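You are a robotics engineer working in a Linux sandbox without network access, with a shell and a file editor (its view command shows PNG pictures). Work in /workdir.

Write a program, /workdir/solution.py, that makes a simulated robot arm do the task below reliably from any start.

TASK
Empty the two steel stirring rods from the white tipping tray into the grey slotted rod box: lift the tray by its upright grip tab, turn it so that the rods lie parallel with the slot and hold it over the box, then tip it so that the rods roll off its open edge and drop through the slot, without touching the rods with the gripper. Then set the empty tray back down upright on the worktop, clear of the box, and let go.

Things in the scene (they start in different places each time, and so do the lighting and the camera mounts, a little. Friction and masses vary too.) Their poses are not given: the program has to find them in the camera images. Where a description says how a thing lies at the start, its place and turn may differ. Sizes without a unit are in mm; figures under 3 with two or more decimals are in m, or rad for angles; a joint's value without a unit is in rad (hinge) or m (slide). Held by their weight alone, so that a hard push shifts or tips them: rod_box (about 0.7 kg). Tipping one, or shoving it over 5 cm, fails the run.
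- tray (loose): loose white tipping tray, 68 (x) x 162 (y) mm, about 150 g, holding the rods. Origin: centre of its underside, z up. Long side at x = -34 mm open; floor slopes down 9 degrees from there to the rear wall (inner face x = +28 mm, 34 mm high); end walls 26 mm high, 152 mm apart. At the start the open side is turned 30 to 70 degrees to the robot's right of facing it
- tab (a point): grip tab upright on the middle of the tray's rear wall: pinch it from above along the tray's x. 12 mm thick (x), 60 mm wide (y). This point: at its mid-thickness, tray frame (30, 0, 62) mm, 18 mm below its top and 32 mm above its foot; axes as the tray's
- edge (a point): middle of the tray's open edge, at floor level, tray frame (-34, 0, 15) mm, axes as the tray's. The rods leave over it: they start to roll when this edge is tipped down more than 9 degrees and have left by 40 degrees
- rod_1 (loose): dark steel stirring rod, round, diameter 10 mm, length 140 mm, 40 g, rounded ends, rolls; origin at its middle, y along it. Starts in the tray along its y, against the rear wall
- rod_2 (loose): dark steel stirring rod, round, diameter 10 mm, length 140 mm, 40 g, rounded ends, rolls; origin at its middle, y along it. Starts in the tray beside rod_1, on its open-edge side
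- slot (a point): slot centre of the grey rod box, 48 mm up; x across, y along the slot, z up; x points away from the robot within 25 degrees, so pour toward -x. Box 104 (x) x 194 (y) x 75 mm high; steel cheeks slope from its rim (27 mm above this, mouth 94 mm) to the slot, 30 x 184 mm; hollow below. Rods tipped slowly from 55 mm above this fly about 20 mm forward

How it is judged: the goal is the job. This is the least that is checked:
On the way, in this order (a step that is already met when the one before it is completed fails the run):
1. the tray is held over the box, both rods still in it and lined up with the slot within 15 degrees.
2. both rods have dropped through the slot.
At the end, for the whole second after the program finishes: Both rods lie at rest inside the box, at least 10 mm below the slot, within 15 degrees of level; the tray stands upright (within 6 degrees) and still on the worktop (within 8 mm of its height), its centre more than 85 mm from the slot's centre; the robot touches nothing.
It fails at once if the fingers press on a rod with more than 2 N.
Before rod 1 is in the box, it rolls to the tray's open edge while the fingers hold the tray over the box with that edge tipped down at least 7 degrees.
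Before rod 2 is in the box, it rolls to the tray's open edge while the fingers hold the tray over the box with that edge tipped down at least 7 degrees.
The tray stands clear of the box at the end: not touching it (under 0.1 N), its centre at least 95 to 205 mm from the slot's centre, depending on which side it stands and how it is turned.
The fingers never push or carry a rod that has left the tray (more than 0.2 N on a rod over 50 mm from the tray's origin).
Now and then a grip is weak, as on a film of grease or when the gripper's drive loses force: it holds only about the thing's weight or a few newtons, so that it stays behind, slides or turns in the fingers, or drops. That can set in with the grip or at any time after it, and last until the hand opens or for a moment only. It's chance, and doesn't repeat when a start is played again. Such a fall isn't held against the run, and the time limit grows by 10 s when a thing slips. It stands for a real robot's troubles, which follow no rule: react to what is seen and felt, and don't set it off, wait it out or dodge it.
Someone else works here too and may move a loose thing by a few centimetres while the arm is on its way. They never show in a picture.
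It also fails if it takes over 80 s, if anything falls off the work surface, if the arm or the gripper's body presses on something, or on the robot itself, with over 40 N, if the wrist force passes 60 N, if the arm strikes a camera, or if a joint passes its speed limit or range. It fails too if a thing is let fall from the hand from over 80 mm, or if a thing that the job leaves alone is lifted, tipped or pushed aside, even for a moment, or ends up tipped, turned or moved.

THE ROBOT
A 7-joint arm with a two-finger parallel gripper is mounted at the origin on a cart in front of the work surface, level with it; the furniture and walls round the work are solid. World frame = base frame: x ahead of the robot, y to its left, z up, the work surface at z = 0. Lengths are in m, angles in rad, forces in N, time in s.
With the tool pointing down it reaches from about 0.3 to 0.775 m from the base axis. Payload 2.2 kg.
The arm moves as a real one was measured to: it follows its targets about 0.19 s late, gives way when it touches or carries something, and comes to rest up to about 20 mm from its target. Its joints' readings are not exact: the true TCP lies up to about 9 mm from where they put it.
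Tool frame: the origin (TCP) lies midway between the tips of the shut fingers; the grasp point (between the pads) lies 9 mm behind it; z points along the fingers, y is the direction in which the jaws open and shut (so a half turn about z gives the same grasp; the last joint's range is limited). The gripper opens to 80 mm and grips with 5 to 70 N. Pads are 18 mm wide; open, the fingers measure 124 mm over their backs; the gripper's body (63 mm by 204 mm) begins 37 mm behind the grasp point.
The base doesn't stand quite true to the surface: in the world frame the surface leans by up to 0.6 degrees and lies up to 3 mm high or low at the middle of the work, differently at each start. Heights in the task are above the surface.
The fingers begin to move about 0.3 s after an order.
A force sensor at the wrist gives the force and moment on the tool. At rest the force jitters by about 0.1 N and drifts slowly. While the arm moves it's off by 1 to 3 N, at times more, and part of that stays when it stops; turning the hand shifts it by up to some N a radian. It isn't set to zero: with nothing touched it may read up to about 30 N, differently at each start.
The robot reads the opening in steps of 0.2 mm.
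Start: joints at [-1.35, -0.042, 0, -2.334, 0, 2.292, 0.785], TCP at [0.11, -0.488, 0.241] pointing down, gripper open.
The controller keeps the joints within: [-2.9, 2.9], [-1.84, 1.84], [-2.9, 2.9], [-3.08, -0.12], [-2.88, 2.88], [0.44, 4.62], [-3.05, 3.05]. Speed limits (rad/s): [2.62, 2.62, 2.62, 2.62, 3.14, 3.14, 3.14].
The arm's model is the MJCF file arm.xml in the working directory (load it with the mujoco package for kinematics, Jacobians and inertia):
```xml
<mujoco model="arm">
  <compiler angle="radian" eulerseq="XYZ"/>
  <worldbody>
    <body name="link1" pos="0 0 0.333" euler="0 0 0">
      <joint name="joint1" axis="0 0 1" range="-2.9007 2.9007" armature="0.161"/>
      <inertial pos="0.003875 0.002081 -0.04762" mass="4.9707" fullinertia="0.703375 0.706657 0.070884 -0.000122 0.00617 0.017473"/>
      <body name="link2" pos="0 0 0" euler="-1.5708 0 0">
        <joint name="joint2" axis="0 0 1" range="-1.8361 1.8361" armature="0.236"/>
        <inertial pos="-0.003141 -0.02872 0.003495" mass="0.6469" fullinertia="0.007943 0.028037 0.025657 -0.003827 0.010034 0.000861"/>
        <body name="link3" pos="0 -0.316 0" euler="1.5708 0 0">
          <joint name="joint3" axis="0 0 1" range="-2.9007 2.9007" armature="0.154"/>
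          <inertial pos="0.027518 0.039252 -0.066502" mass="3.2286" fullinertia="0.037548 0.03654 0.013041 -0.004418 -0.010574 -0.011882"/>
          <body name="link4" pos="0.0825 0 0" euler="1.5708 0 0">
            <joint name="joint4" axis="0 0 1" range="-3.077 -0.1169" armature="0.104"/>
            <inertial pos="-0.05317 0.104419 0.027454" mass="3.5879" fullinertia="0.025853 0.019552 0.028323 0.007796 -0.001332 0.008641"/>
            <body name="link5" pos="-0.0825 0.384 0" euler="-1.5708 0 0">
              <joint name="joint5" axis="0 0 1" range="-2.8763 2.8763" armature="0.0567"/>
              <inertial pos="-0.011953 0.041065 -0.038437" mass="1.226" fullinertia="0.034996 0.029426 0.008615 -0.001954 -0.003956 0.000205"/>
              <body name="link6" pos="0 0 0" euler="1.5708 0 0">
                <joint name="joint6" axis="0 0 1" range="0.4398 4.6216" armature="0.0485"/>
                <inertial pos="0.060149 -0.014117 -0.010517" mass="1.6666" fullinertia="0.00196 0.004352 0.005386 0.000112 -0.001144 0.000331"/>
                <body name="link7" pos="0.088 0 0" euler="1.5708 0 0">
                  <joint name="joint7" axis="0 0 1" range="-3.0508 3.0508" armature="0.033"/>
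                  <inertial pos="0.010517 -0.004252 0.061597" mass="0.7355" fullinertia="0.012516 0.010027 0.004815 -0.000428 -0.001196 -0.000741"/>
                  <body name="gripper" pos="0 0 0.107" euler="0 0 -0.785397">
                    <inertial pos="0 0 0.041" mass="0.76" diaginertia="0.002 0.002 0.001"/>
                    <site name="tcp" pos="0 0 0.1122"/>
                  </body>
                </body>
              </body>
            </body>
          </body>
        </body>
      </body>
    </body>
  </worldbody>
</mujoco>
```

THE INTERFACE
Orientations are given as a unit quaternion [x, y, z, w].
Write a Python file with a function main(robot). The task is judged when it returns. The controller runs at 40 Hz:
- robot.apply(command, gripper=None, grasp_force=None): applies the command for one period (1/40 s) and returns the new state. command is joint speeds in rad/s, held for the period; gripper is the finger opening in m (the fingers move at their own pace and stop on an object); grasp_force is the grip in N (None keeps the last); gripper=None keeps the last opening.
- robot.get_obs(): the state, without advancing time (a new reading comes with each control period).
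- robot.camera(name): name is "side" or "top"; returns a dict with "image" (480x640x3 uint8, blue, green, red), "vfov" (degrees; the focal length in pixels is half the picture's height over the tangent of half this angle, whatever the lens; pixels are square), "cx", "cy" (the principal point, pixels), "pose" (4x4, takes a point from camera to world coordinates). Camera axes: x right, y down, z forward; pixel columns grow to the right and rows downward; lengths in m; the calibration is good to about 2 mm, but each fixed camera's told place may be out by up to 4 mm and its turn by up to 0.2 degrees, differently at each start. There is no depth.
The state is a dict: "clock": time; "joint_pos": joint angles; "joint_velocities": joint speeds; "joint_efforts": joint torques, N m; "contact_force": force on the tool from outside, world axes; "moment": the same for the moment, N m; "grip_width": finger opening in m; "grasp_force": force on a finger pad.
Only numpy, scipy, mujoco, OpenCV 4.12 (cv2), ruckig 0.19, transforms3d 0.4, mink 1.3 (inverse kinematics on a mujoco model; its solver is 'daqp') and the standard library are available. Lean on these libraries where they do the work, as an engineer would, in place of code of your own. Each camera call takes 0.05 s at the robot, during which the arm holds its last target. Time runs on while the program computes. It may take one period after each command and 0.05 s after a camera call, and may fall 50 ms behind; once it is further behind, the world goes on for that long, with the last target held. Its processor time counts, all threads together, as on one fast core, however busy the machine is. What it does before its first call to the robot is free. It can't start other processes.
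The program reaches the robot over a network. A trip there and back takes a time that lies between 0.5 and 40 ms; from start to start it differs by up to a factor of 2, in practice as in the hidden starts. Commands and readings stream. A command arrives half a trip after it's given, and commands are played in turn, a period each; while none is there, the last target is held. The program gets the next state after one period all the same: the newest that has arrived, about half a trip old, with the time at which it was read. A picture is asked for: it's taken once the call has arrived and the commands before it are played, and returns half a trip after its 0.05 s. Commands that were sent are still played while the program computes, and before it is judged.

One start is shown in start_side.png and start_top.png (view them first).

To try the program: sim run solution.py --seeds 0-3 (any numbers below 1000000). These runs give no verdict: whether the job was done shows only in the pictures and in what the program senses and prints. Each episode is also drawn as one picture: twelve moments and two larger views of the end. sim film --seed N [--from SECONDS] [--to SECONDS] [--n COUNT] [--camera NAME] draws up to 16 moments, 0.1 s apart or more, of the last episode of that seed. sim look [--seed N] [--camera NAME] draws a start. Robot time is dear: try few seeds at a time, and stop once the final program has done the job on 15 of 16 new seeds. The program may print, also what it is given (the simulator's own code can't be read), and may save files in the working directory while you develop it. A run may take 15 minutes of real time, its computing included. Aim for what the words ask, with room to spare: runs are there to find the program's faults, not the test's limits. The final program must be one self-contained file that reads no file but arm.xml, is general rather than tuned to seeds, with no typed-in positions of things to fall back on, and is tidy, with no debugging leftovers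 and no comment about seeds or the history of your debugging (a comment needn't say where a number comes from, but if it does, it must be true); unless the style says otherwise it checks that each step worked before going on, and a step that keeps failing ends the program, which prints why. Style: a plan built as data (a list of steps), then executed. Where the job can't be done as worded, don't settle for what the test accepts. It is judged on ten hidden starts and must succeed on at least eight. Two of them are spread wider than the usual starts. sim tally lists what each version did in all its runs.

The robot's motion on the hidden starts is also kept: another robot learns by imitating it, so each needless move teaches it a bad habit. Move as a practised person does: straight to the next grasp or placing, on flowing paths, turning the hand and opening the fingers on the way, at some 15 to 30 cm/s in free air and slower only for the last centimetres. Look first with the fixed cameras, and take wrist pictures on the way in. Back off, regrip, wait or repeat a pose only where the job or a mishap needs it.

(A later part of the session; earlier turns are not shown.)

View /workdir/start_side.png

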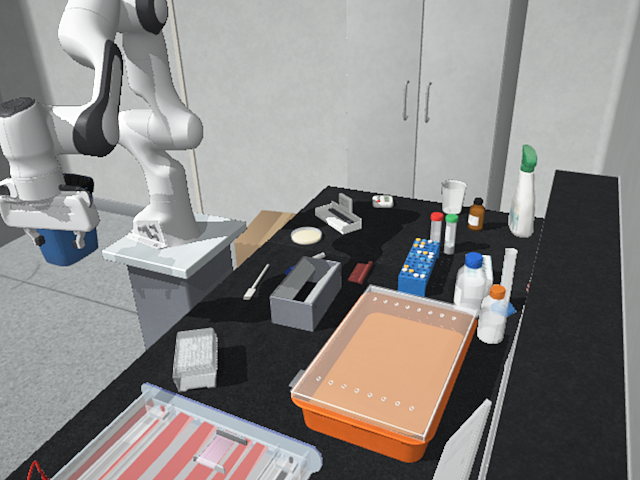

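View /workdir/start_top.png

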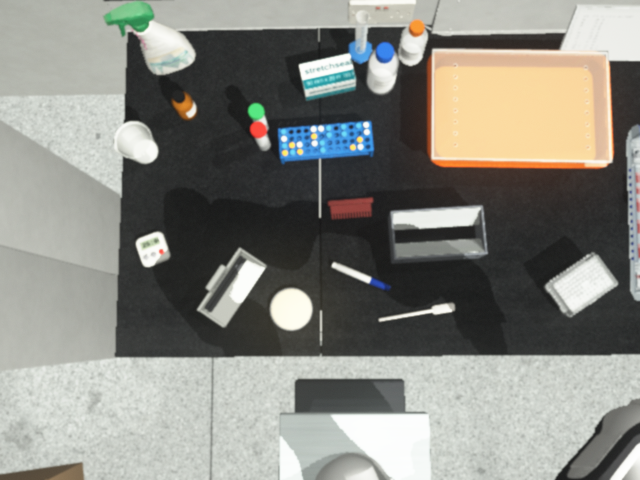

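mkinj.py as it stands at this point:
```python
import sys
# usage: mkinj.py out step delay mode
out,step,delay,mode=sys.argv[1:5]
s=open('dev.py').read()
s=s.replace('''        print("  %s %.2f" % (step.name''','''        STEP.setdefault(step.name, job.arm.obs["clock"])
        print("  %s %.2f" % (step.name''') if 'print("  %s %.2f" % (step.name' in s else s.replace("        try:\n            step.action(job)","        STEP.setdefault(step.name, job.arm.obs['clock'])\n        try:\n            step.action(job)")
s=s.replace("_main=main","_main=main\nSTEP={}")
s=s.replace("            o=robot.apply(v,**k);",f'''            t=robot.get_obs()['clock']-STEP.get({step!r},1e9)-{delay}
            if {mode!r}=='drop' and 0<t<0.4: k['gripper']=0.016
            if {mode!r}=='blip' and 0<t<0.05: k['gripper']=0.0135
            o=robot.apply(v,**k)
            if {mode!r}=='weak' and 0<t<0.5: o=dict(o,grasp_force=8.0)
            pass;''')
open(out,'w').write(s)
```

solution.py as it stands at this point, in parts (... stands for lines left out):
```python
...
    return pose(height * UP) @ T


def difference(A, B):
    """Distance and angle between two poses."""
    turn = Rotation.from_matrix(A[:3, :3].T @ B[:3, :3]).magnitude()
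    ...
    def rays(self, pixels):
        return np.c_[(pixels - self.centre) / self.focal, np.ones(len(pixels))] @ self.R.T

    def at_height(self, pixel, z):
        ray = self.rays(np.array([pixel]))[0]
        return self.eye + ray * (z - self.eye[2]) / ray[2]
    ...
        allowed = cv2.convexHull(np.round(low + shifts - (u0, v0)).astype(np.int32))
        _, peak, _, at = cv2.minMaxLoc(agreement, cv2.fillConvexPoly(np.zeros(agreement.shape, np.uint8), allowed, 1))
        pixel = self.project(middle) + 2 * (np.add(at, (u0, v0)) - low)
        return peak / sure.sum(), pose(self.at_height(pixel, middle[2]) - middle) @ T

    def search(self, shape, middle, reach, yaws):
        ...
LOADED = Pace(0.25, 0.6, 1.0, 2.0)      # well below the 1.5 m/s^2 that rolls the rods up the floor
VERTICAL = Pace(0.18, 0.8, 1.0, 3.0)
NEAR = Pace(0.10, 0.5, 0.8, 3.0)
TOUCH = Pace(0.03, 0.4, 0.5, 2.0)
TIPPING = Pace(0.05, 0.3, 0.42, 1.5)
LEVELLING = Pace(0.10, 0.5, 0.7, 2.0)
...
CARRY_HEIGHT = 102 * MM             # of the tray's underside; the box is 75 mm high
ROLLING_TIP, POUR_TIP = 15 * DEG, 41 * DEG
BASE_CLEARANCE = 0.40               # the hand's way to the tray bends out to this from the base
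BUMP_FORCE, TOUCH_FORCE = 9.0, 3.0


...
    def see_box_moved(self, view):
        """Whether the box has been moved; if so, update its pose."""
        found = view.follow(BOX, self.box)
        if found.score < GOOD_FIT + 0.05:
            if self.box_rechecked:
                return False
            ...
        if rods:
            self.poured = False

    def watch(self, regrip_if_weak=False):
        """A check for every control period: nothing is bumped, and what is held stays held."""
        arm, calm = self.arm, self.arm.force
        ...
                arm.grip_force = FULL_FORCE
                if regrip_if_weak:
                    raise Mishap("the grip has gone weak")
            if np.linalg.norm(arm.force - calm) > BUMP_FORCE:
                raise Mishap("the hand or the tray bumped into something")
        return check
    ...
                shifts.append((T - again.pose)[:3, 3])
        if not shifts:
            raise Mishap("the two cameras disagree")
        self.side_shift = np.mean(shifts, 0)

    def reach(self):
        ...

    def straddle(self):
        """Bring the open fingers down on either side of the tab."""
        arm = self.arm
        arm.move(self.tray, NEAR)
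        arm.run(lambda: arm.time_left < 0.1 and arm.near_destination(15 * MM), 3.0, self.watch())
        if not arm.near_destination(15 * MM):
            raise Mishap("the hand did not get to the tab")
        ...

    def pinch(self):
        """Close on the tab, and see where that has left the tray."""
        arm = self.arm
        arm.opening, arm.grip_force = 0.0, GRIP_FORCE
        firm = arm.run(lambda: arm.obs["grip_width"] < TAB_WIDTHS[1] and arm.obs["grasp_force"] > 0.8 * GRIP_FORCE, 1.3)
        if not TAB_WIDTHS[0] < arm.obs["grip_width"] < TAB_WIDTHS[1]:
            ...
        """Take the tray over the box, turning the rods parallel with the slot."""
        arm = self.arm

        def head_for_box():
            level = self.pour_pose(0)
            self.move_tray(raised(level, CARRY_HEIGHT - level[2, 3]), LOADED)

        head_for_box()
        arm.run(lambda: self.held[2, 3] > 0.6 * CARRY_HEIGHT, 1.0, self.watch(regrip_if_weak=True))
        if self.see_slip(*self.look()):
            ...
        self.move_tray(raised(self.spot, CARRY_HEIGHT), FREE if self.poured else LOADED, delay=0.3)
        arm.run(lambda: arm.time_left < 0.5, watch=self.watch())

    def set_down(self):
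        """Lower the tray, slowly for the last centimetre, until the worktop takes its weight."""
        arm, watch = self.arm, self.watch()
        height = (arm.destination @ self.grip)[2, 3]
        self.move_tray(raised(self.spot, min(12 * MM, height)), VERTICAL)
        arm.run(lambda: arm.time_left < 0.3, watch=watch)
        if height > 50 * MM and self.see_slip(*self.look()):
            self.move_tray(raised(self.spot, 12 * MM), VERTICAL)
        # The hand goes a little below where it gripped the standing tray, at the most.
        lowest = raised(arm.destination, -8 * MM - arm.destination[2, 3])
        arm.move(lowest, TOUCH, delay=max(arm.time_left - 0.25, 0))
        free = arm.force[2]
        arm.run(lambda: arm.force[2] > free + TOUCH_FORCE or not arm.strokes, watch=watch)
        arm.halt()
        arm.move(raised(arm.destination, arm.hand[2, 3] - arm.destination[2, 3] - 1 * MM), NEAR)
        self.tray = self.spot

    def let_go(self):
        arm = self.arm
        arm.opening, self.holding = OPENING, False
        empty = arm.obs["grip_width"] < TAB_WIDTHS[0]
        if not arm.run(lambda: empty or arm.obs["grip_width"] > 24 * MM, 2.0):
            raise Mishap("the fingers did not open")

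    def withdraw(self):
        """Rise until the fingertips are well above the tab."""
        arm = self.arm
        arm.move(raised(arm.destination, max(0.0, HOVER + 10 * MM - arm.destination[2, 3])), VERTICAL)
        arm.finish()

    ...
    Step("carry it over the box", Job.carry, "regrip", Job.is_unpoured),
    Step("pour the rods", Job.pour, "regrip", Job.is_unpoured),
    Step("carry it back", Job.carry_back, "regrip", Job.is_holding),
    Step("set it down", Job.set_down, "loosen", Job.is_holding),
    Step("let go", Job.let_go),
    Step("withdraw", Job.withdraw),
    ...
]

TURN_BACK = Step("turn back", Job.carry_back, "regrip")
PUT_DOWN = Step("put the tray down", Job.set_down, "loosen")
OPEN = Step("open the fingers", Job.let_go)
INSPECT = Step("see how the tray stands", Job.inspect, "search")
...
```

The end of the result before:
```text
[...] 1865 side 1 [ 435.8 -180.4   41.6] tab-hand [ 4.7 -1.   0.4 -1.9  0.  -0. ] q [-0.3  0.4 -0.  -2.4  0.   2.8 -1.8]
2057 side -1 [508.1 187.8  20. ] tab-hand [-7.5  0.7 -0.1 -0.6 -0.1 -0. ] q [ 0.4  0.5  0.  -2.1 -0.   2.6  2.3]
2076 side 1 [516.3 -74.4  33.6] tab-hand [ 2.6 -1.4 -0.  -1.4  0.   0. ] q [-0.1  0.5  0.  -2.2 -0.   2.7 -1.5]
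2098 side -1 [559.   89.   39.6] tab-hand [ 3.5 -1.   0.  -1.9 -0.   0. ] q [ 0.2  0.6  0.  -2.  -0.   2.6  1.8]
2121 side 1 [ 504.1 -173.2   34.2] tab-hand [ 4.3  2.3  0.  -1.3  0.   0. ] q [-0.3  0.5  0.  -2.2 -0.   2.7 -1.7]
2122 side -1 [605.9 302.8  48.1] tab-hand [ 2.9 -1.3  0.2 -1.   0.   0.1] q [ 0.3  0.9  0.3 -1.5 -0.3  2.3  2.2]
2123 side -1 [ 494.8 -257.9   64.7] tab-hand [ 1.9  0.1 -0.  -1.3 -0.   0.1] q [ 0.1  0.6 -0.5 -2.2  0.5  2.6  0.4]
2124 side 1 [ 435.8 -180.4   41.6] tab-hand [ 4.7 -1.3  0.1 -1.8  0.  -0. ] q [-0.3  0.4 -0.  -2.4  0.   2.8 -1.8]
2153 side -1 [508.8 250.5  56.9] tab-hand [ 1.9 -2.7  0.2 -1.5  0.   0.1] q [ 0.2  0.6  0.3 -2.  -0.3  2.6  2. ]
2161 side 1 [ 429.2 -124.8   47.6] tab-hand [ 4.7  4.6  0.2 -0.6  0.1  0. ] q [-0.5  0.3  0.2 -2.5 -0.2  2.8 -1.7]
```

```bash
cd /workdir; python - <<'E'
s=open('/workdir/solution.py').read()
def rep(a,b):
    global s
    assert s.count(a)==1,(a,s.count(a)); s=s.replace(a,b)
a=s.index("    def set_down");b=s.index("    def let_go")
s=s[:a]+'''    def set_down(self):
        """Lower the tray, slowly for the last centimetre, until the worktop takes its weight."""
        arm = self.arm
        height, hanging = (arm.destination @ self.grip)[2, 3], arm.force[2]
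        self.move_tray(raised(self.spot, min(10 * MM, height)), VERTICAL)
        arm.run(lambda: arm.time_left < 0.3, watch=self.watch())
        if height > 50 * MM and self.see_slip(*self.look()):
            self.move_tray(raised(self.spot, 10 * MM), VERTICAL)
        hanging, watch = max(hanging, arm.force[2]), self.watch(bump_force=np.inf)
        # The hand was at height zero when it gripped the standing tray.
        for hand_height in (-1.5 * MM, -8 * MM):
            arm.move(at_height(arm.destination, hand_height), TOUCH, delay=max(arm.time_left - 0.3, 0))
            if arm.run(lambda: arm.force[2] > hanging + TOUCH_FORCE, arm.time_left + 0.4, watch):
                break
        else:
            if self.held[2, 3] > 2 * MM:
                raise Mishap("the tray did not reach the worktop")
        arm.halt()
        arm.move(at_height(arm.destination, arm.hand[2, 3]), VERTICAL)
        self.tray = self.spot

'''+s[b:]
rep("def watch(self, regrip_if_weak=False):","def watch(self, regrip_if_weak=False, bump_force=BUMP_FORCE):")
rep("- calm) > BUMP_FORCE","- calm) > bump_force")
rep("BUMP_FORCE, TOUCH_FORCE = 9.0, 3.0","BUMP_FORCE, TOUCH_FORCE = 9.0, 2.5")
rep('''def difference(''','''def at_height(T, height):
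    return raised(T, height - T[2, 3])


def difference(''')
rep('''    def at_height(self, pixel, z):''','''    def locate(self, pixel, z):
        """The point at height z that the pixel shows."""''')
rep("self.at_height(pixel","self.locate(pixel")
rep("arm.move(raised(arm.destination, max(0.0, HOVER + 10 * MM - arm.destination[2, 3])), VERTICAL)","arm.move(at_height(arm.destination, max(HOVER + 10 * MM, arm.destination[2, 3])), VERTICAL)")
rep('''        arm = self.arm

        def head_for_box():
            level = self.pour_pose(0)
            self.move_tray(raised(level, CARRY_HEIGHT - level[2, 3]), LOADED)

        head_for_box()
''','''        arm = self.arm
        self.move_tray(at_height(self.pour_pose(0), CARRY_HEIGHT), LOADED)
''')
rep("            head_for_box()\n","            self.move_tray(at_height(self.pour_pose(0), CARRY_HEIGHT), LOADED)\n")
rep('Job.set_down, "loosen", Job.is_holding','Job.set_down, "regrip", Job.is_holding')
rep('Job.set_down, "loosen")','Job.set_down, "regrip")')
rep("TOUCH = Pace(0.03, 0.4,","TOUCH = Pace(0.03, 0.2,")
open('/workdir/solution.py','w').write(s)
E
python mkdev.py
sed 's/^        self.side_shift = np.mean(shifts, 0)/&; self.tray = self.tray @ pose((0.025, -0.025, 0), 0.2)/' dev.py > i1.py
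sed 's/^        if found.score < GOOD_FIT + 0.05:/        if True:/' dev.py > i2.py
python mkinj.py i3.py "lift the tray" 0.45 blip
sim run i1.py --seeds 19; sim run i2.py --seeds 18; sim run i3.py --seeds 20; cat solution.py
```

```text
seed 19: ran (17.45 s, 0.44 s of it while the program computed)
  peaks (forces smoothed over 0.04 s; joint_speed as a share of its limit): {'wrist_N': 5.85, 'joint_speed': 0.58}
  printed:
      survey the worktop 0.00
          box 1.00 [ 1.6 -7.5  0.7]
          tray 0.92 [-7.8 -6.6 -0. ]
      reach for the tab 0.12
          tray 0.91 [-20.3  28.4 -11.5]
          tray 0.92 [-0.1  0.1 -0.1]
      straddle the tab 4.57
          tray 0.88 [0.1 0.4 0.1]
      pinch the tab 5.51
          tray 0.78 [ 9.4  0.1 -0.9]
      lift the tray 6.40
      carry it over the box 6.90
          box 0.99 [-1.3  0.8  1. ]
      pour the rods 9.01
      carry it back 11.16
      set it down 13.03
      let go 14.62
      withdraw 15.12
      confirm 15.95
          tray 0.86 [ 0.9 -1.8 -0.9]
    Done: the tray was tipped over the slot, and stands empty and upright, clear of the box.
    TAG 2273
seed 19 drawn, picture: /workdir/pics/film_44_19.png
1 run
seed 18: ran (21.77 s, 0.46 s of it while the program computed)
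  peaks (forces smoothed over 0.04 s; joint_speed as a share of its limit): {'wrist_N': 5.25, 'joint_speed': 0.57}; upsets: ['rod_box was moved 35 mm at 7.2 s']
  printed:
      survey the worktop 0.00
          box 0.99 [-11.1   5.9   0.1]
          tray 0.89 [-2.5  7.9  0.9]
      reach for the tab 0.12
          tray 0.99 [-1.9 -3.3  0.2]
      straddle the tab 3.79
          tray 0.97 [0.1 0.7 0.1]
      pinch the tab 4.73
          tray 0.96 [ 2.8  1.  -0.8]
      lift the tray 5.60
      carry it over the box 6.10
          box 0.99 [22.1 28.7  0.4]
    8.2 s, carry it over the box: the side camera does not show the box well enough.
      turn back 8.37
      find the box from above 10.22
          box 0.88 [23.3 25.5 -0.1]
      carry it over the box 10.78
          box 0.97 [-0.9  2.3  0.6]
      pour the rods 12.96
      carry it back 15.11
      set it down 16.98
      let go 18.99
      withdraw 19.47
      confirm 20.29
          tray 0.98 [ 1.8 -1.6 -1. ]
    Done: the tray was tipped over the slot, and stands empty and upright, clear of the box.
    TAG 2293
seed 18 drawn, picture: /workdir/pics/film_45_18.png
1 run
seed 20: ran (20.98 s, 0.65 s of it while the program computed)
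  peaks (forces smoothed over 0.04 s; joint_speed as a share of its limit): {'wrist_N': 3.28, 'joint_speed': 0.56}; upsets: ['rod_box was moved 26 mm at 10.4 s']
  printed:
      survey the worktop 0.00
          box 0.99 [ 5.  -5.6 -0.2]
          tray 0.99 [2.8 0.3 0.1]
      reach for the tab 0.12
          tray 0.99 [1.5 3.8 0. ]
      straddle the tab 2.30
          tray 1.00 [0.2 1.1 0. ]
      pinch the tab 3.24
          tray 1.00 [ 2.4  0.7 -1.1]
      lift the tray 4.10
      carry it over the box 4.60
    5.0 s, carry it over the box: the tray slipped out of the fingers.
      open the fingers 5.17
      back off 5.17
      search for the tray 5.47
      reach for the tab 5.83
          tray 0.90 [0.3 0.4 0.1]
      straddle the tab 6.52
          tray 0.92 [-0.   1.2 -0.1]
      pinch the tab 7.45
          tray 0.93 [ 2.   0.  -0.9]
      lift the tray 8.32
      carry it over the box 8.82
          box 0.93 [-18.6  12.7  -0.7]
          box 0.99 [-0.3  0.3  0.2]
      pour the rods 12.18
      carry it back 14.33
      set it down 16.63
      let go 18.20
      withdraw 18.68
      confirm 19.50
          tray 0.99 [ 0.4 -2.1 -0.7]
    Done: the tray was tipped over the slot, and stands empty and upright, clear of the box.
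    TAG 2312
seed 20 drawn, picture: /workdir/pics/film_46_20.png
1 run
"""Pour the two stirring rods from the tipping tray into the rod box and put the tray back.

The tray and the box are found by fitting models of them to the edges in the fixed cameras'
pictures. Motion is a sum of overlapping jerk-limited strokes, so one move flows into the next.
The job itself is the list PLAN at the end of the file.
"""
from collections import Counter, deque, namedtuple
from functools import cached_property

import cv2
import mink
import mujoco
import numpy as np
import ruckig
from scipy.spatial.transform import Rotation

MM = 1e-3
DEG = np.pi / 180
DT = 1 / 40
CAMERA_TIME = 0.05
UP = np.array([0.0, 0.0, 1.0])


class Mishap(Exception):
    """A step did not work; remedy names an entry of REMEDIES, if not the step's usual one."""

    def __init__(self, reason, remedy=None):
        super().__init__(reason)
        self.remedy = remedy


class Hopeless(Exception):
    """The job cannot be finished."""


# ---------------------------------------------------------------- poses

def pose(xyz=(0, 0, 0), yaw=0.0, tip=0.0, roll=0.0):
    """A 4x4 pose turned by yaw about z, with its -x side tipped down by tip."""
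    T = np.eye(4)
    T[:3, :3] = Rotation.from_euler("ZYX", [yaw, -tip, roll]).as_matrix()
    T[:3, 3] = xyz
    return T


def coordinates(T):
    """The inverse of pose(): x, y, z, yaw, tip, roll."""
    return np.r_[T[:3, 3], Rotation.from_matrix(T[:3, :3]).as_euler("ZYX") * (1, -1, 1)]


def transform(T, points):
    return points @ T[:3, :3].T + T[:3, 3]


def raised(T, height):
    return pose(height * UP) @ T


def at_height(T, height):
    return raised(T, height - T[2, 3])


def difference(A, B):
    """Distance and angle between two poses."""
    turn = Rotation.from_matrix(A[:3, :3].T @ B[:3, :3]).magnitude()
    return np.linalg.norm(A[:3, 3] - B[:3, 3]), turn


inv = np.linalg.inv

TAB = pose((30 * MM, 0, 60 * MM))       # where the pads pinch, in the tray's frame
EDGE = pose((-34 * MM, 0, 15 * MM))     # the open edge, in the tray's frame
POUR_POINT = (18 * MM, 0, 103 * MM)     # where the edge is held to pour, in the box's frame
PAD_TO_TCP = 9 * MM
BOX_CLEARANCE = 207 * MM                # the least from the slot's centre to the emptied tray's


# ---------------------------------------------------------------- models of the things

WORKTOP_SHADE, ROD_SHADE = 0.13, 0.3


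def rect(x0, x1, z0, z1):
    return [(x0, z0), (x1, z0), (x1, z1), (x0, z1)]


class Shape:
    """A union of convex prisms along y, each (anticlockwise x-z outline, y0, y1, brightness), in mm."""

    def __init__(self, prisms, spacing=6 * MM):
        planes, points, tangents, corners, self.parts = [], [], [], [], []
        for outline, y0, y1, brightness in prisms:
            ends = [np.array([(x, y, z) for x, z in outline]) * MM for y in (y0, y1)]
            rims = [list(zip(end, np.roll(end, -1, 0))) for end in ends]
            first = len(planes)
            planes += [(0, -1, 0, -y0 * MM), (0, 1, 0, y1 * MM)]
            for a, b in rims[0]:
                normal = np.cross((0, 1, 0), b - a) / np.linalg.norm(b - a)
                planes.append((*normal, normal @ a))
            self.parts.append((slice(first, len(planes)), brightness))
            for a, b in [*zip(*ends), *rims[0], *rims[1]]:
                length = np.linalg.norm(b - a)
                count = int(length / spacing)
                points += [a + (k + 0.5) / count * (b - a) for k in range(count)]
                tangents += [(b - a) / length] * count
            corners += ends
        planes = np.array(planes, np.float32)
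        self.normals, self.offsets = planes[:, :3], planes[:, 3]
        _, distinct = np.unique(np.round(np.array(points) / (2 * MM)), axis=0, return_index=True)
        self.points, self.tangents = np.array(points)[distinct], np.array(tangents)[distinct]
        self.corners = np.vstack(corners)

    def cast(self, T, eye, rays):
        """Depth, and brightness in shadow and lit from above, along rays that meet the shape at T."""
        R = T[:3, :3]
        slope = self.normals @ (rays @ R).astype(np.float32).T
        slope[slope == 0] = 1e-9
        gap = self.offsets - self.normals @ (R.T @ (eye - T[:3, 3]))
        t = gap.astype(np.float32)[:, None] / slope
        enter, leave = np.where(slope < 0, t, -np.inf), np.where(slope > 0, t, np.inf)
        light = 0.5 + 0.5 * np.clip(self.normals @ R[2], 0, 1)
        depth = np.full(len(rays), np.inf)
        flat, lit = np.full((2, len(rays)), WORKTOP_SHADE)
        for faces, brightness in self.parts:
            near = enter[faces].max(0)
            hit = np.flatnonzero((near < leave[faces].min(0)) & (near < depth))
            depth[hit], flat[hit] = near[hit], brightness
            lit[hit] = brightness * light[faces][enter[faces][:, hit].argmax(0)]
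        return depth, flat, lit


TRAY_PARTS = [
    ([(-34, 0), (28, 0), (28, 5.2), (-34, 15)], -76, 76, 1.0),
    (rect(28, 34, 0, 34), -81, 81, 1.0),
    (rect(-34, 28, 0, 26), -81, -76, 1.0),
    (rect(-34, 28, 0, 26), 76, 81, 1.0),
    (rect(24, 36, 30, 80), -30, 30, 1.0),
]
RODS_PART = ([(11, 7.5), (28, 5.2), (28, 13), (25, 16), (11, 17), (8, 13)], -70, 70, ROD_SHADE)
FULL_TRAY = Shape(TRAY_PARTS + [RODS_PART])
EMPTY_TRAY = Shape(TRAY_PARTS)
BOX = Shape([
    (rect(-52, -47, 0, 75), -97, 97, 0.6),
    (rect(47, 52, 0, 75), -97, 97, 0.6),
    (rect(-47, 47, 0, 75), -97, -92, 0.6),
    (rect(-47, 47, 0, 75), 92, 97, 0.6),
    ([(15, 46), (47, 73), (47, 75), (15, 48)], -92, 92, 0.75),
    ([(-15, 46), (-15, 48), (-47, 75), (-47, 73)], -92, 92, 0.75),
    (rect(-47, 47, 0, 4), -92, 92, 0.15),
], spacing=8 * MM)
# What the hand may hide, about the grasp point, with z up and x the way the jaws open.
HAND = Shape([
    (rect(-106, 106, 33, 110), -35, 35, 1.0),
    (rect(-55, 55, 110, 300), -55, 55, 1.0),
    ([(-32, -12), (32, -12), (48, 33), (-48, 33)], -14, 14, 1.0),
])


# ---------------------------------------------------------------- vision

Fit = namedtuple("Fit", "pose score")
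# Edge points; their normals in the picture, toward the brighter side; which of them show in
# shadow too; and which border on the background, which may be brighter than the worktop.
Outline = namedtuple("Outline", "points normals sure outer")
GOOD_FIT = 0.55     # share of a model's edge points that must be found in the picture
# How freely a fit may shift a pose along its own axes and turn it about them.
ON_WORKTOP = (0.05, 0.05, 1e-5, 1e-5, 1e-5, 0.5)
HELD_FIRMLY = (1 * MM, 0.25 * MM, 1 * MM, 0.002, 0.002, 0.002)
SLIPPING = (1 * MM, 0.25 * MM, 5 * MM, 0.05, 0.002, 0.002)


def directions(x, y):
    """Slopes coded so that all clear edges count alike, and an edge of reversed contrast not against."""
    size = np.hypot(x, y) + 1e-6
    x, y = x / size, y / size
    return np.stack([x, y, x * x - y * y, 2 * x * y], -1) * (size / (size + 0.03))[..., None]


class View:
    """One picture with its calibration, and the (shape, pose) pairs known to block the view."""

    def __init__(self, shot, shift=0.0, blockers=()):
        self.image = shot["image"]
        self.grey = cv2.cvtColor(self.image, cv2.COLOR_BGR2GRAY).astype(np.float32) / 255
        self.focal = len(self.image) / 2 / np.tan(shot["vfov"] * DEG / 2)
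        self.centre = np.array([shot["cx"], shot["cy"]])
        T = np.array(shot["pose"])
        self.R, self.eye = T[:3, :3], T[:3, 3] + shift
        self.blockers = blockers

    def project(self, points):
        p = (points - self.eye) @ self.R
        return self.focal * p[..., :2] / p[..., 2:] + self.centre

    def rays(self, pixels):
        return np.c_[(pixels - self.centre) / self.focal, np.ones(len(pixels))] @ self.R.T

    def locate(self, pixel, z):
        """The point at height z that the pixel shows."""
        ray = self.rays(np.array([pixel]))[0]
        return self.eye + ray * (z - self.eye[2]) / ray[2]

    def sample(self, pixels):
        return cv2.remap(self.grey, pixels.astype(np.float32), None, cv2.INTER_LINEAR,
                         borderMode=cv2.BORDER_REPLICATE)

    def sees(self, shape, T, points):
        """Which of the shape's points have a free line of sight."""
        rays = transform(T, points) - self.eye
        others = [blocker for blocker in self.blockers if blocker[0] is not shape]
        return np.all([s.cast(at, self.eye, rays)[0] > 0.998 for s, at in [(shape, T), *others]], 0)

    def outline(self, shape, T):
        """The edge points of the shape at T that should show in the picture."""
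        seen = self.sees(shape, T, shape.points)
        points, tangents = shape.points[seen], shape.tangents[seen]
        pixels = self.project(transform(T, points))
        along = self.project(transform(T, points + MM * tangents)) - pixels
        normals = along[:, ::-1] * (1, -1) / (np.linalg.norm(along, axis=1, keepdims=True) + 1e-9)
        rays = self.rays(np.vstack([pixels + s * normals for s in (-0.1, 0.1, -1.5, 1.5)]))
        depth, flat, lit = (a.reshape(4, -1) for a in shape.cast(T, self.eye, rays))
        sign = np.sign(lit[1] - lit[0])
        near, far = sign * (lit[1] - lit[0]), sign * (lit[3] - lit[2])
        keep = (np.minimum(near, far) > 0.12) & (near > 0.4 * far)
        sure, outer = sign * (flat[3] - flat[2]) > 0.2, np.isinf(depth[:2]).any(0)
        return Outline(points[keep], (normals * sign[:, None])[keep], sure[keep], outer[keep])

    def edges_near(self, pixels, normals, outer, reach):
        """Offset along each normal to the best step in brightness, and that step's height."""
        s = np.arange(-reach - 1, reach + 1.01, 0.5)
        profile = self.sample(pixels[:, None] + s[:, None] * normals[:, None])
        rise, s = profile[:, 4:] - profile[:, :-4], s[2:-2]
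        rise = np.maximum(rise, -0.4 * rise * outer[:, None])
        best = np.clip((rise * (1 - 0.5 * (s / reach) ** 2)).argmax(1), 1, len(s) - 2)
        a, b, c = (rise[np.arange(len(best)), best + k] for k in (-1, 0, 1))
        vertex = np.clip((a - c) / (2 * np.minimum(a - 2 * b + c, -1e-6)), -1, 1)
        return s[best] + 0.5 * vertex, b

    def fit(self, shape, T, freedom, pivot=np.eye(4)):
        """Pull the guess T onto the picture's edges by robust Gauss-Newton steps about pivot."""
        prior, moved = np.diag(1 / np.square(freedom)), np.zeros(6)
        for reaches in ((5, 4, 3), (2, 2)):
            points, normals, sure, outer = self.outline(shape, T)
            if sure.sum() < 20:
                return Fit(T, 0.0)
            for reach in reaches:
                world = transform(T, points)
                pixels = self.project(world)
                offset, rise = self.edges_near(pixels, normals, outer, reach)
                depth = (world - self.eye) @ self.R[:, 2:]
                pull = np.c_[self.focal * normals, ((self.centre - pixels) * normals).sum(1)] / depth
                pull = pull @ self.R.T @ T[:3, :3]
                J = np.c_[pull, np.cross(points - pivot[:3, 3], pull)]
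                weight = np.clip(rise / 0.25, 0, 1) * (rise > 0.04) / (1 + (offset / (0.35 * reach)) ** 2)
                step = np.linalg.solve(prior + J.T @ (J * weight[:, None]),
                                       J.T @ (weight * offset) - prior @ moved)
                T = T @ pivot @ pose(step[:3], step[5], -step[4], step[3]) @ inv(pivot)
                moved += step
        return Fit(T, np.mean(((rise > 0.04) & (np.abs(offset) < 1.3))[sure]))

    @cached_property
< truncated lines 360-742 >
... is_holding(self):
        return self.holding

    def is_unpoured(self):
        return not self.poured

    def is_unfinished(self):
        return not self.poured or np.linalg.norm((self.tray - self.box)[:2, 3]) < BOX_CLEARANCE

    # -- sensing

    def look(self):
        """The side camera's view, and the hand's pose in it."""
        shot, hand = self.arm.photograph("side")
        blockers = [(HAND, hand @ TAB), (BOX, self.box)]
        if self.holding:
            blockers.append((self.tray_shape, hand @ self.grip))
        return View(shot, self.side_shift, blockers), hand

    def see_tray_moved(self, view):
        """Update the standing tray's pose; whether it has changed enough to matter to the grip."""
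        found = view.follow(self.tray_shape, self.tray)
        if found.score < GOOD_FIT:
            raise Mishap("the tray is not where it was", "search")
        distance, turn = difference(self.tray @ TAB, found.pose @ TAB)
        self.tray = found.pose
        return distance > 7 * MM or turn > 7 * DEG

    def see_box_moved(self, view):
        """Whether the box has been moved; if so, update its pose."""
        found = view.follow(BOX, self.box)
        if found.score < GOOD_FIT + 0.05:
            if self.box_rechecked:
                return False
            raise Mishap("the side camera does not show the box well enough", "check the box")
        distance, turn = difference(self.box, found.pose)
        if distance < 6 * MM and turn < 3 * DEG:
            return False
        self.box = found.pose
        return True

    def see_slip(self, view, hand):
        """Whether the tray has slid down or turned between the pads; if so, update the grip."""
        pads = hand @ self.grip @ TAB

        def slip(fit):
            _, _, z, _, _, roll = coordinates(inv(pads) @ fit.pose @ TAB)
            return z < -8 * MM or abs(roll) > 8 * DEG

        firm = view.fit(self.tray_shape, pads @ inv(TAB), HELD_FIRMLY, TAB)
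        if firm.score > 0.93 and not slip(firm):
            return False
        guesses = [pads @ pose(-slid * MM * UP, roll=turn * DEG) @ inv(TAB)
                   for slid, turn in ((8, 0), (20, 0), (6, -15), (6, 15), (18, -15), (18, 15))]
        loose = best_of(view.fit(self.tray_shape, guess, SLIPPING, TAB) for guess in guesses)
        if not slip(loose) or loose.score < max(0.65, firm.score + (-0.05 if slip(firm) else 0.08)):
            return False
        self.grip = inv(hand) @ loose.pose
        return True

    def see_rods(self, view):
        rods = view.shows_rods(self.tray)
        if rods is False and not self.poured:
            raise Hopeless("the rods have been spilled, and the gripper may not touch them")
        if rods:
            self.poured = False

    def watch(self, regrip_if_weak=False, bump_force=BUMP_FORCE):
        """A check for every control period: nothing is bumped, and what is held stays held."""
        arm, calm = self.arm, self.arm.force

        def check():
            nonlocal calm
            calm = calm + 0.02 * (arm.force - calm)
            if self.holding and arm.obs["grip_width"] < TAB_WIDTHS[0]:
                self.tray = pose(self.held[:3, 3] * (1, 1, 0), coordinates(self.held)[3])
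                raise Mishap("the tray slipped out of the fingers", "search")
            if self.holding and arm.obs["grasp_force"] < 0.4 * GRIP_FORCE:
                arm.grip_force = FULL_FORCE
                if regrip_if_weak:
                    raise Mishap("the grip has gone weak")
            if np.linalg.norm(arm.force - calm) > bump_force:
                raise Mishap("the hand or the tray bumped into something")
        return check

    # -- steps

    def move_tray(self, T, pace, delay=0.0):
        self.arm.move(T @ inv(self.grip), pace, delay)

    def survey(self):
        """Find the tray and the box from above, and see how far the side camera disagrees."""
        top, side = (View(self.arm.photograph(camera)[0]) for camera in ("top", "side"))
        tray = top.search(FULL_TRAY, WORK_MIDDLE, WORK_REACH, np.arange(0, 101, 8) * DEG)
        box = top.search(BOX, WORK_MIDDLE, WORK_REACH, np.arange(-48, 49, 8) * DEG)
        if min(tray.score, box.score) < GOOD_FIT:
            raise Mishap("the top camera does not show both the tray and the box")
        self.tray, self.box = tray.pose, box.pose
        self.worktop = Worktop(top, self.tray)
        side.blockers = [(BOX, self.box), (FULL_TRAY, self.tray)]
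        shifts = []
        for shape, T in side.blockers:
            again = side.follow(shape, T)
            if again.score > GOOD_FIT and difference(T, again.pose)[0] < 25 * MM:
                shifts.append((T - again.pose)[:3, 3])
        if not shifts:
            raise Mishap("the two cameras disagree")
        self.side_shift = np.mean(shifts, 0)

    def reach(self):
        """Fly to just above the tab, turning the hand and setting the fingers on the way."""
        arm, above = self.arm, raised(self.tray, HOVER)
        swivel = arm.choose_posture([above, self.pour_pose(0), self.pour_pose(POUR_TIP)])
        middle = (arm.destination @ TAB + above @ TAB)[:3, 3] / 2 * (1, 1, 0)
        bow = middle * max(0.0, BASE_CLEARANCE / np.linalg.norm(middle) - 1)
        arm.opening = OPENING
        arm.move(above, FREE, bow=bow, swivel=swivel)
        for _ in range(3):
            arm.run(lambda: arm.time_left < 0.3 and arm.obs["grip_width"] > OPENING / 2, watch=self.watch())
            if not self.see_tray_moved(self.look()[0]):
                return
            arm.move(raised(self.tray, HOVER), FREE)
        raise Mishap("the tray does not stay put")

    def straddle(self):
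        """Bring the open fingers down on either side of the tab."""
        arm = self.arm
        arm.move(self.tray, NEAR)
        arm.run(lambda: arm.time_left < 0.1 and arm.near_destination(15 * MM), 3.0, self.watch())
        if not arm.near_destination(15 * MM):
            raise Mishap("the hand did not get to the tab")
        if self.see_tray_moved(self.look()[0]):
            raise Mishap("the tray was moved")

    def pinch(self):
        """Close on the tab, and see where that has left the tray."""
        arm = self.arm
        arm.opening, arm.grip_force = 0.0, GRIP_FORCE
        firm = arm.run(lambda: arm.obs["grip_width"] < TAB_WIDTHS[1] and arm.obs["grasp_force"] > 0.8 * GRIP_FORCE, 1.3)
        if not TAB_WIDTHS[0] < arm.obs["grip_width"] < TAB_WIDTHS[1]:
            raise Mishap("the fingers did not close on the tab")
        if not firm:
            raise Mishap("the grip is weak", "loosen")
        view, hand = self.look()
        self.see_tray_moved(view)
        self.grip, self.holding = inv(hand) @ self.tray, True
        if self.home is None:
            self.home = self.tray

    def lift(self):
        """Start the tray straight up; the next step bends the path once it is well off the worktop."""
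        self.move_tray(raised(self.tray, CARRY_HEIGHT), VERTICAL)
        self.arm.run(lambda: self.arm.time_left < 0.5, watch=self.watch(regrip_if_weak=True))

    def carry(self):
        """Take the tray over the box, turning the rods parallel with the slot."""
        arm = self.arm
        self.move_tray(at_height(self.pour_pose(0), CARRY_HEIGHT), LOADED)
        arm.run(lambda: self.held[2, 3] > 0.6 * CARRY_HEIGHT, 1.0, self.watch(regrip_if_weak=True))
        if self.see_slip(*self.look()):
            raise Mishap("the tray slipped in the fingers")
        for _ in range(4):
            arm.run(lambda: arm.time_left < 0.1, watch=self.watch())
            view, hand = self.look()
            if not any([self.see_slip(view, hand), self.see_box_moved(view)]):
                return
            self.move_tray(at_height(self.pour_pose(0), CARRY_HEIGHT), LOADED)
        raise Mishap("the tray and the box do not stay lined up")

    def pour(self):
        """Tip the tray slowly about its open edge."""
        arm, watch = self.arm, self.watch()
        self.move_tray(self.pour_pose(POUR_TIP), TIPPING)
        self.poured = arm.run(lambda: coordinates(self.held)[4] > ROLLING_TIP, 3.0, watch)
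        if not arm.run(lambda: coordinates(self.held)[4] > POUR_TIP - 2 * DEG, 3.5, watch):
            raise Mishap("the tray did not tip far enough")

    def carry_back(self):
        """Level the tray and take it over a free place, as near as may be to where it stood."""
        arm = self.arm
        x, y, _, yaw, _, _ = coordinates(arm.destination @ self.grip @ EDGE)
        level = pose((x, y, CARRY_HEIGHT + EDGE[2, 3]), yaw) @ inv(EDGE)
        if not self.poured and np.linalg.norm((level - self.tray)[:2, 3]) < 15 * MM:
            self.spot = self.tray
            return
        self.spot = self.worktop.free_spot(self.home, self.box)
        self.move_tray(level, LEVELLING)
        self.move_tray(raised(self.spot, CARRY_HEIGHT), FREE if self.poured else LOADED, delay=0.3)
        arm.run(lambda: arm.time_left < 0.5, watch=self.watch())

    def set_down(self):
        """Lower the tray, slowly for the last centimetre, until the worktop takes its weight."""
        arm = self.arm
        height, hanging = (arm.destination @ self.grip)[2, 3], arm.force[2]
        self.move_tray(raised(self.spot, min(10 * MM, height)), VERTICAL)
        arm.run(lambda: arm.time_left < 0.3, watch=self.watch())
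        if height > 50 * MM and self.see_slip(*self.look()):
            self.move_tray(raised(self.spot, 10 * MM), VERTICAL)
        hanging, watch = max(hanging, arm.force[2]), self.watch(bump_force=np.inf)
        # The hand was at height zero when it gripped the standing tray.
        for hand_height in (-1.5 * MM, -8 * MM):
            arm.move(at_height(arm.destination, hand_height), TOUCH, delay=max(arm.time_left - 0.3, 0))
            if arm.run(lambda: arm.force[2] > hanging + TOUCH_FORCE, arm.time_left + 0.4, watch):
                break
        else:
            if self.held[2, 3] > 2 * MM:
                raise Mishap("the tray did not reach the worktop")
        arm.halt()
        arm.move(at_height(arm.destination, arm.hand[2, 3]), VERTICAL)
        self.tray = self.spot

    def let_go(self):
        arm = self.arm
        arm.opening, self.holding = OPENING, False
        empty = arm.obs["grip_width"] < TAB_WIDTHS[0]
        if not arm.run(lambda: empty or arm.obs["grip_width"] > 24 * MM, 2.0):
            raise Mishap("the fingers did not open")

    def withdraw(self):
        """Rise until the fingertips are well above the tab."""
        arm = self.arm
        arm.move(at_height(arm.destination, max(HOVER + 10 * MM, arm.destination[2, 3])), VERTICAL)
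        arm.finish()

    def inspect(self):
        """Check that the tray stands upright, and see whether it holds rods."""
        view, _ = self.look()
        self.see_tray_moved(view)
        self.see_rods(view)

    def confirm(self):
        self.inspect()
        if not self.poured:
            raise Mishap("a rod is still in the tray", "start over")
        if self.is_unfinished():
            raise Mishap("the tray stands too near the box", "start over")

    def search(self):
        """Find the tray after it was dropped or moved, once it has come to rest."""
        self.arm.run(lambda: False, 0.3)
        view, _ = self.look()
        yaws = coordinates(self.tray)[3] + np.arange(-64, 65, 8) * DEG
        found = best_of(view.search(shape, self.tray[:3, 3], (0.15, 0.15), yaws)
                        for shape in (FULL_TRAY, EMPTY_TRAY))
        if found.score < 0.75:
            raise Hopeless("the tray is not to be seen standing upright on the worktop")
        self.tray = found.pose
        self.see_rods(view)

    def check_box(self):
        """Find the box from above, with the arm out of the way."""
        self.arm.finish(self.watch())
        found = View(self.arm.photograph("top")[0]).follow(BOX, self.box)
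        if found.score < GOOD_FIT:
            raise Mishap("neither camera shows the box")
        self.box, self.box_rechecked = found.pose, True


# ---------------------------------------------------------------- the plan

# A step's name, its action, the usual remedy if it fails, and when it is needed (None: always).
Step = namedtuple("Step", "name action remedy needed", defaults=(None, None))

PLAN = [
    Step("survey the worktop", Job.survey, "look again"),
    Step("reach for the tab", Job.reach, "search", Job.is_unfinished),
    Step("straddle the tab", Job.straddle, "search", Job.is_unfinished),
    Step("pinch the tab", Job.pinch, "search", Job.is_unfinished),
    Step("lift the tray", Job.lift, "regrip", Job.is_holding),
    Step("carry it over the box", Job.carry, "regrip", Job.is_unpoured),
    Step("pour the rods", Job.pour, "regrip", Job.is_unpoured),
    Step("carry it back", Job.carry_back, "regrip", Job.is_holding),
    Step("set it down", Job.set_down, "regrip", Job.is_holding),
    Step("let go", Job.let_go),
    Step("withdraw", Job.withdraw),
    Step("confirm", Job.confirm, "search"),
]

TURN_BACK = Step("turn back", Job.carry_back, "regrip")
PUT_DOWN = Step("put the tray down", Job.set_down, "regrip")
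OPEN = Step("open the fingers", Job.let_go)
INSPECT = Step("see how the tray stands", Job.inspect, "search")
BACK_OFF = Step("back off", Job.withdraw)
SEARCH = Step("search for the tray", Job.search)
CHECK_BOX = Step("find the box from above", Job.check_box, "regrip")

# Each remedy: the steps that put things right, and the step of PLAN to go on from.
REMEDIES = {
    "look again": ([], "survey the worktop"),
    "start over": ([], "reach for the tab"),
    "loosen": ([OPEN, INSPECT], "straddle the tab"),
    "regrip": ([TURN_BACK, PUT_DOWN, OPEN, INSPECT], "straddle the tab"),
    "search": ([OPEN, BACK_OFF, SEARCH], "reach for the tab"),
    "check the box": ([TURN_BACK, CHECK_BOX], "carry it over the box"),
}
MAX_FAILURES = 4    # of any one step


def execute(job):
    """Run PLAN, putting in a remedy after each mishap."""
    queue, failures = list(PLAN), Counter()
    while queue:
        step = queue.pop(0)
        if step.needed and not step.needed(job):
            continue
        try:
            step.action(job)
        except Mishap as mishap:
            print(f"{job.arm.obs['clock']:.1f} s, {step.name}: {mishap}.")
            job.arm.halt(0.15)
            failures[step.name] += 1
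            remedy = mishap.remedy or step.remedy
            if remedy is None or failures[step.name] >= MAX_FAILURES:
                raise Hopeless(f"the step '{step.name}' does not succeed: {mishap}") from mishap
            steps, resume = REMEDIES[remedy]
            queue = steps + PLAN[[planned.name for planned in PLAN].index(resume):]


def main(robot):
    cv2.setNumThreads(1)
    job = Job(robot, Kinematics())
    try:
        execute(job)
    except Hopeless as reason:
        print(f"Giving up: {reason}.")
    else:
        print("Done: the tray was tipped over the slot, and stands empty and upright, clear of the box.")
```

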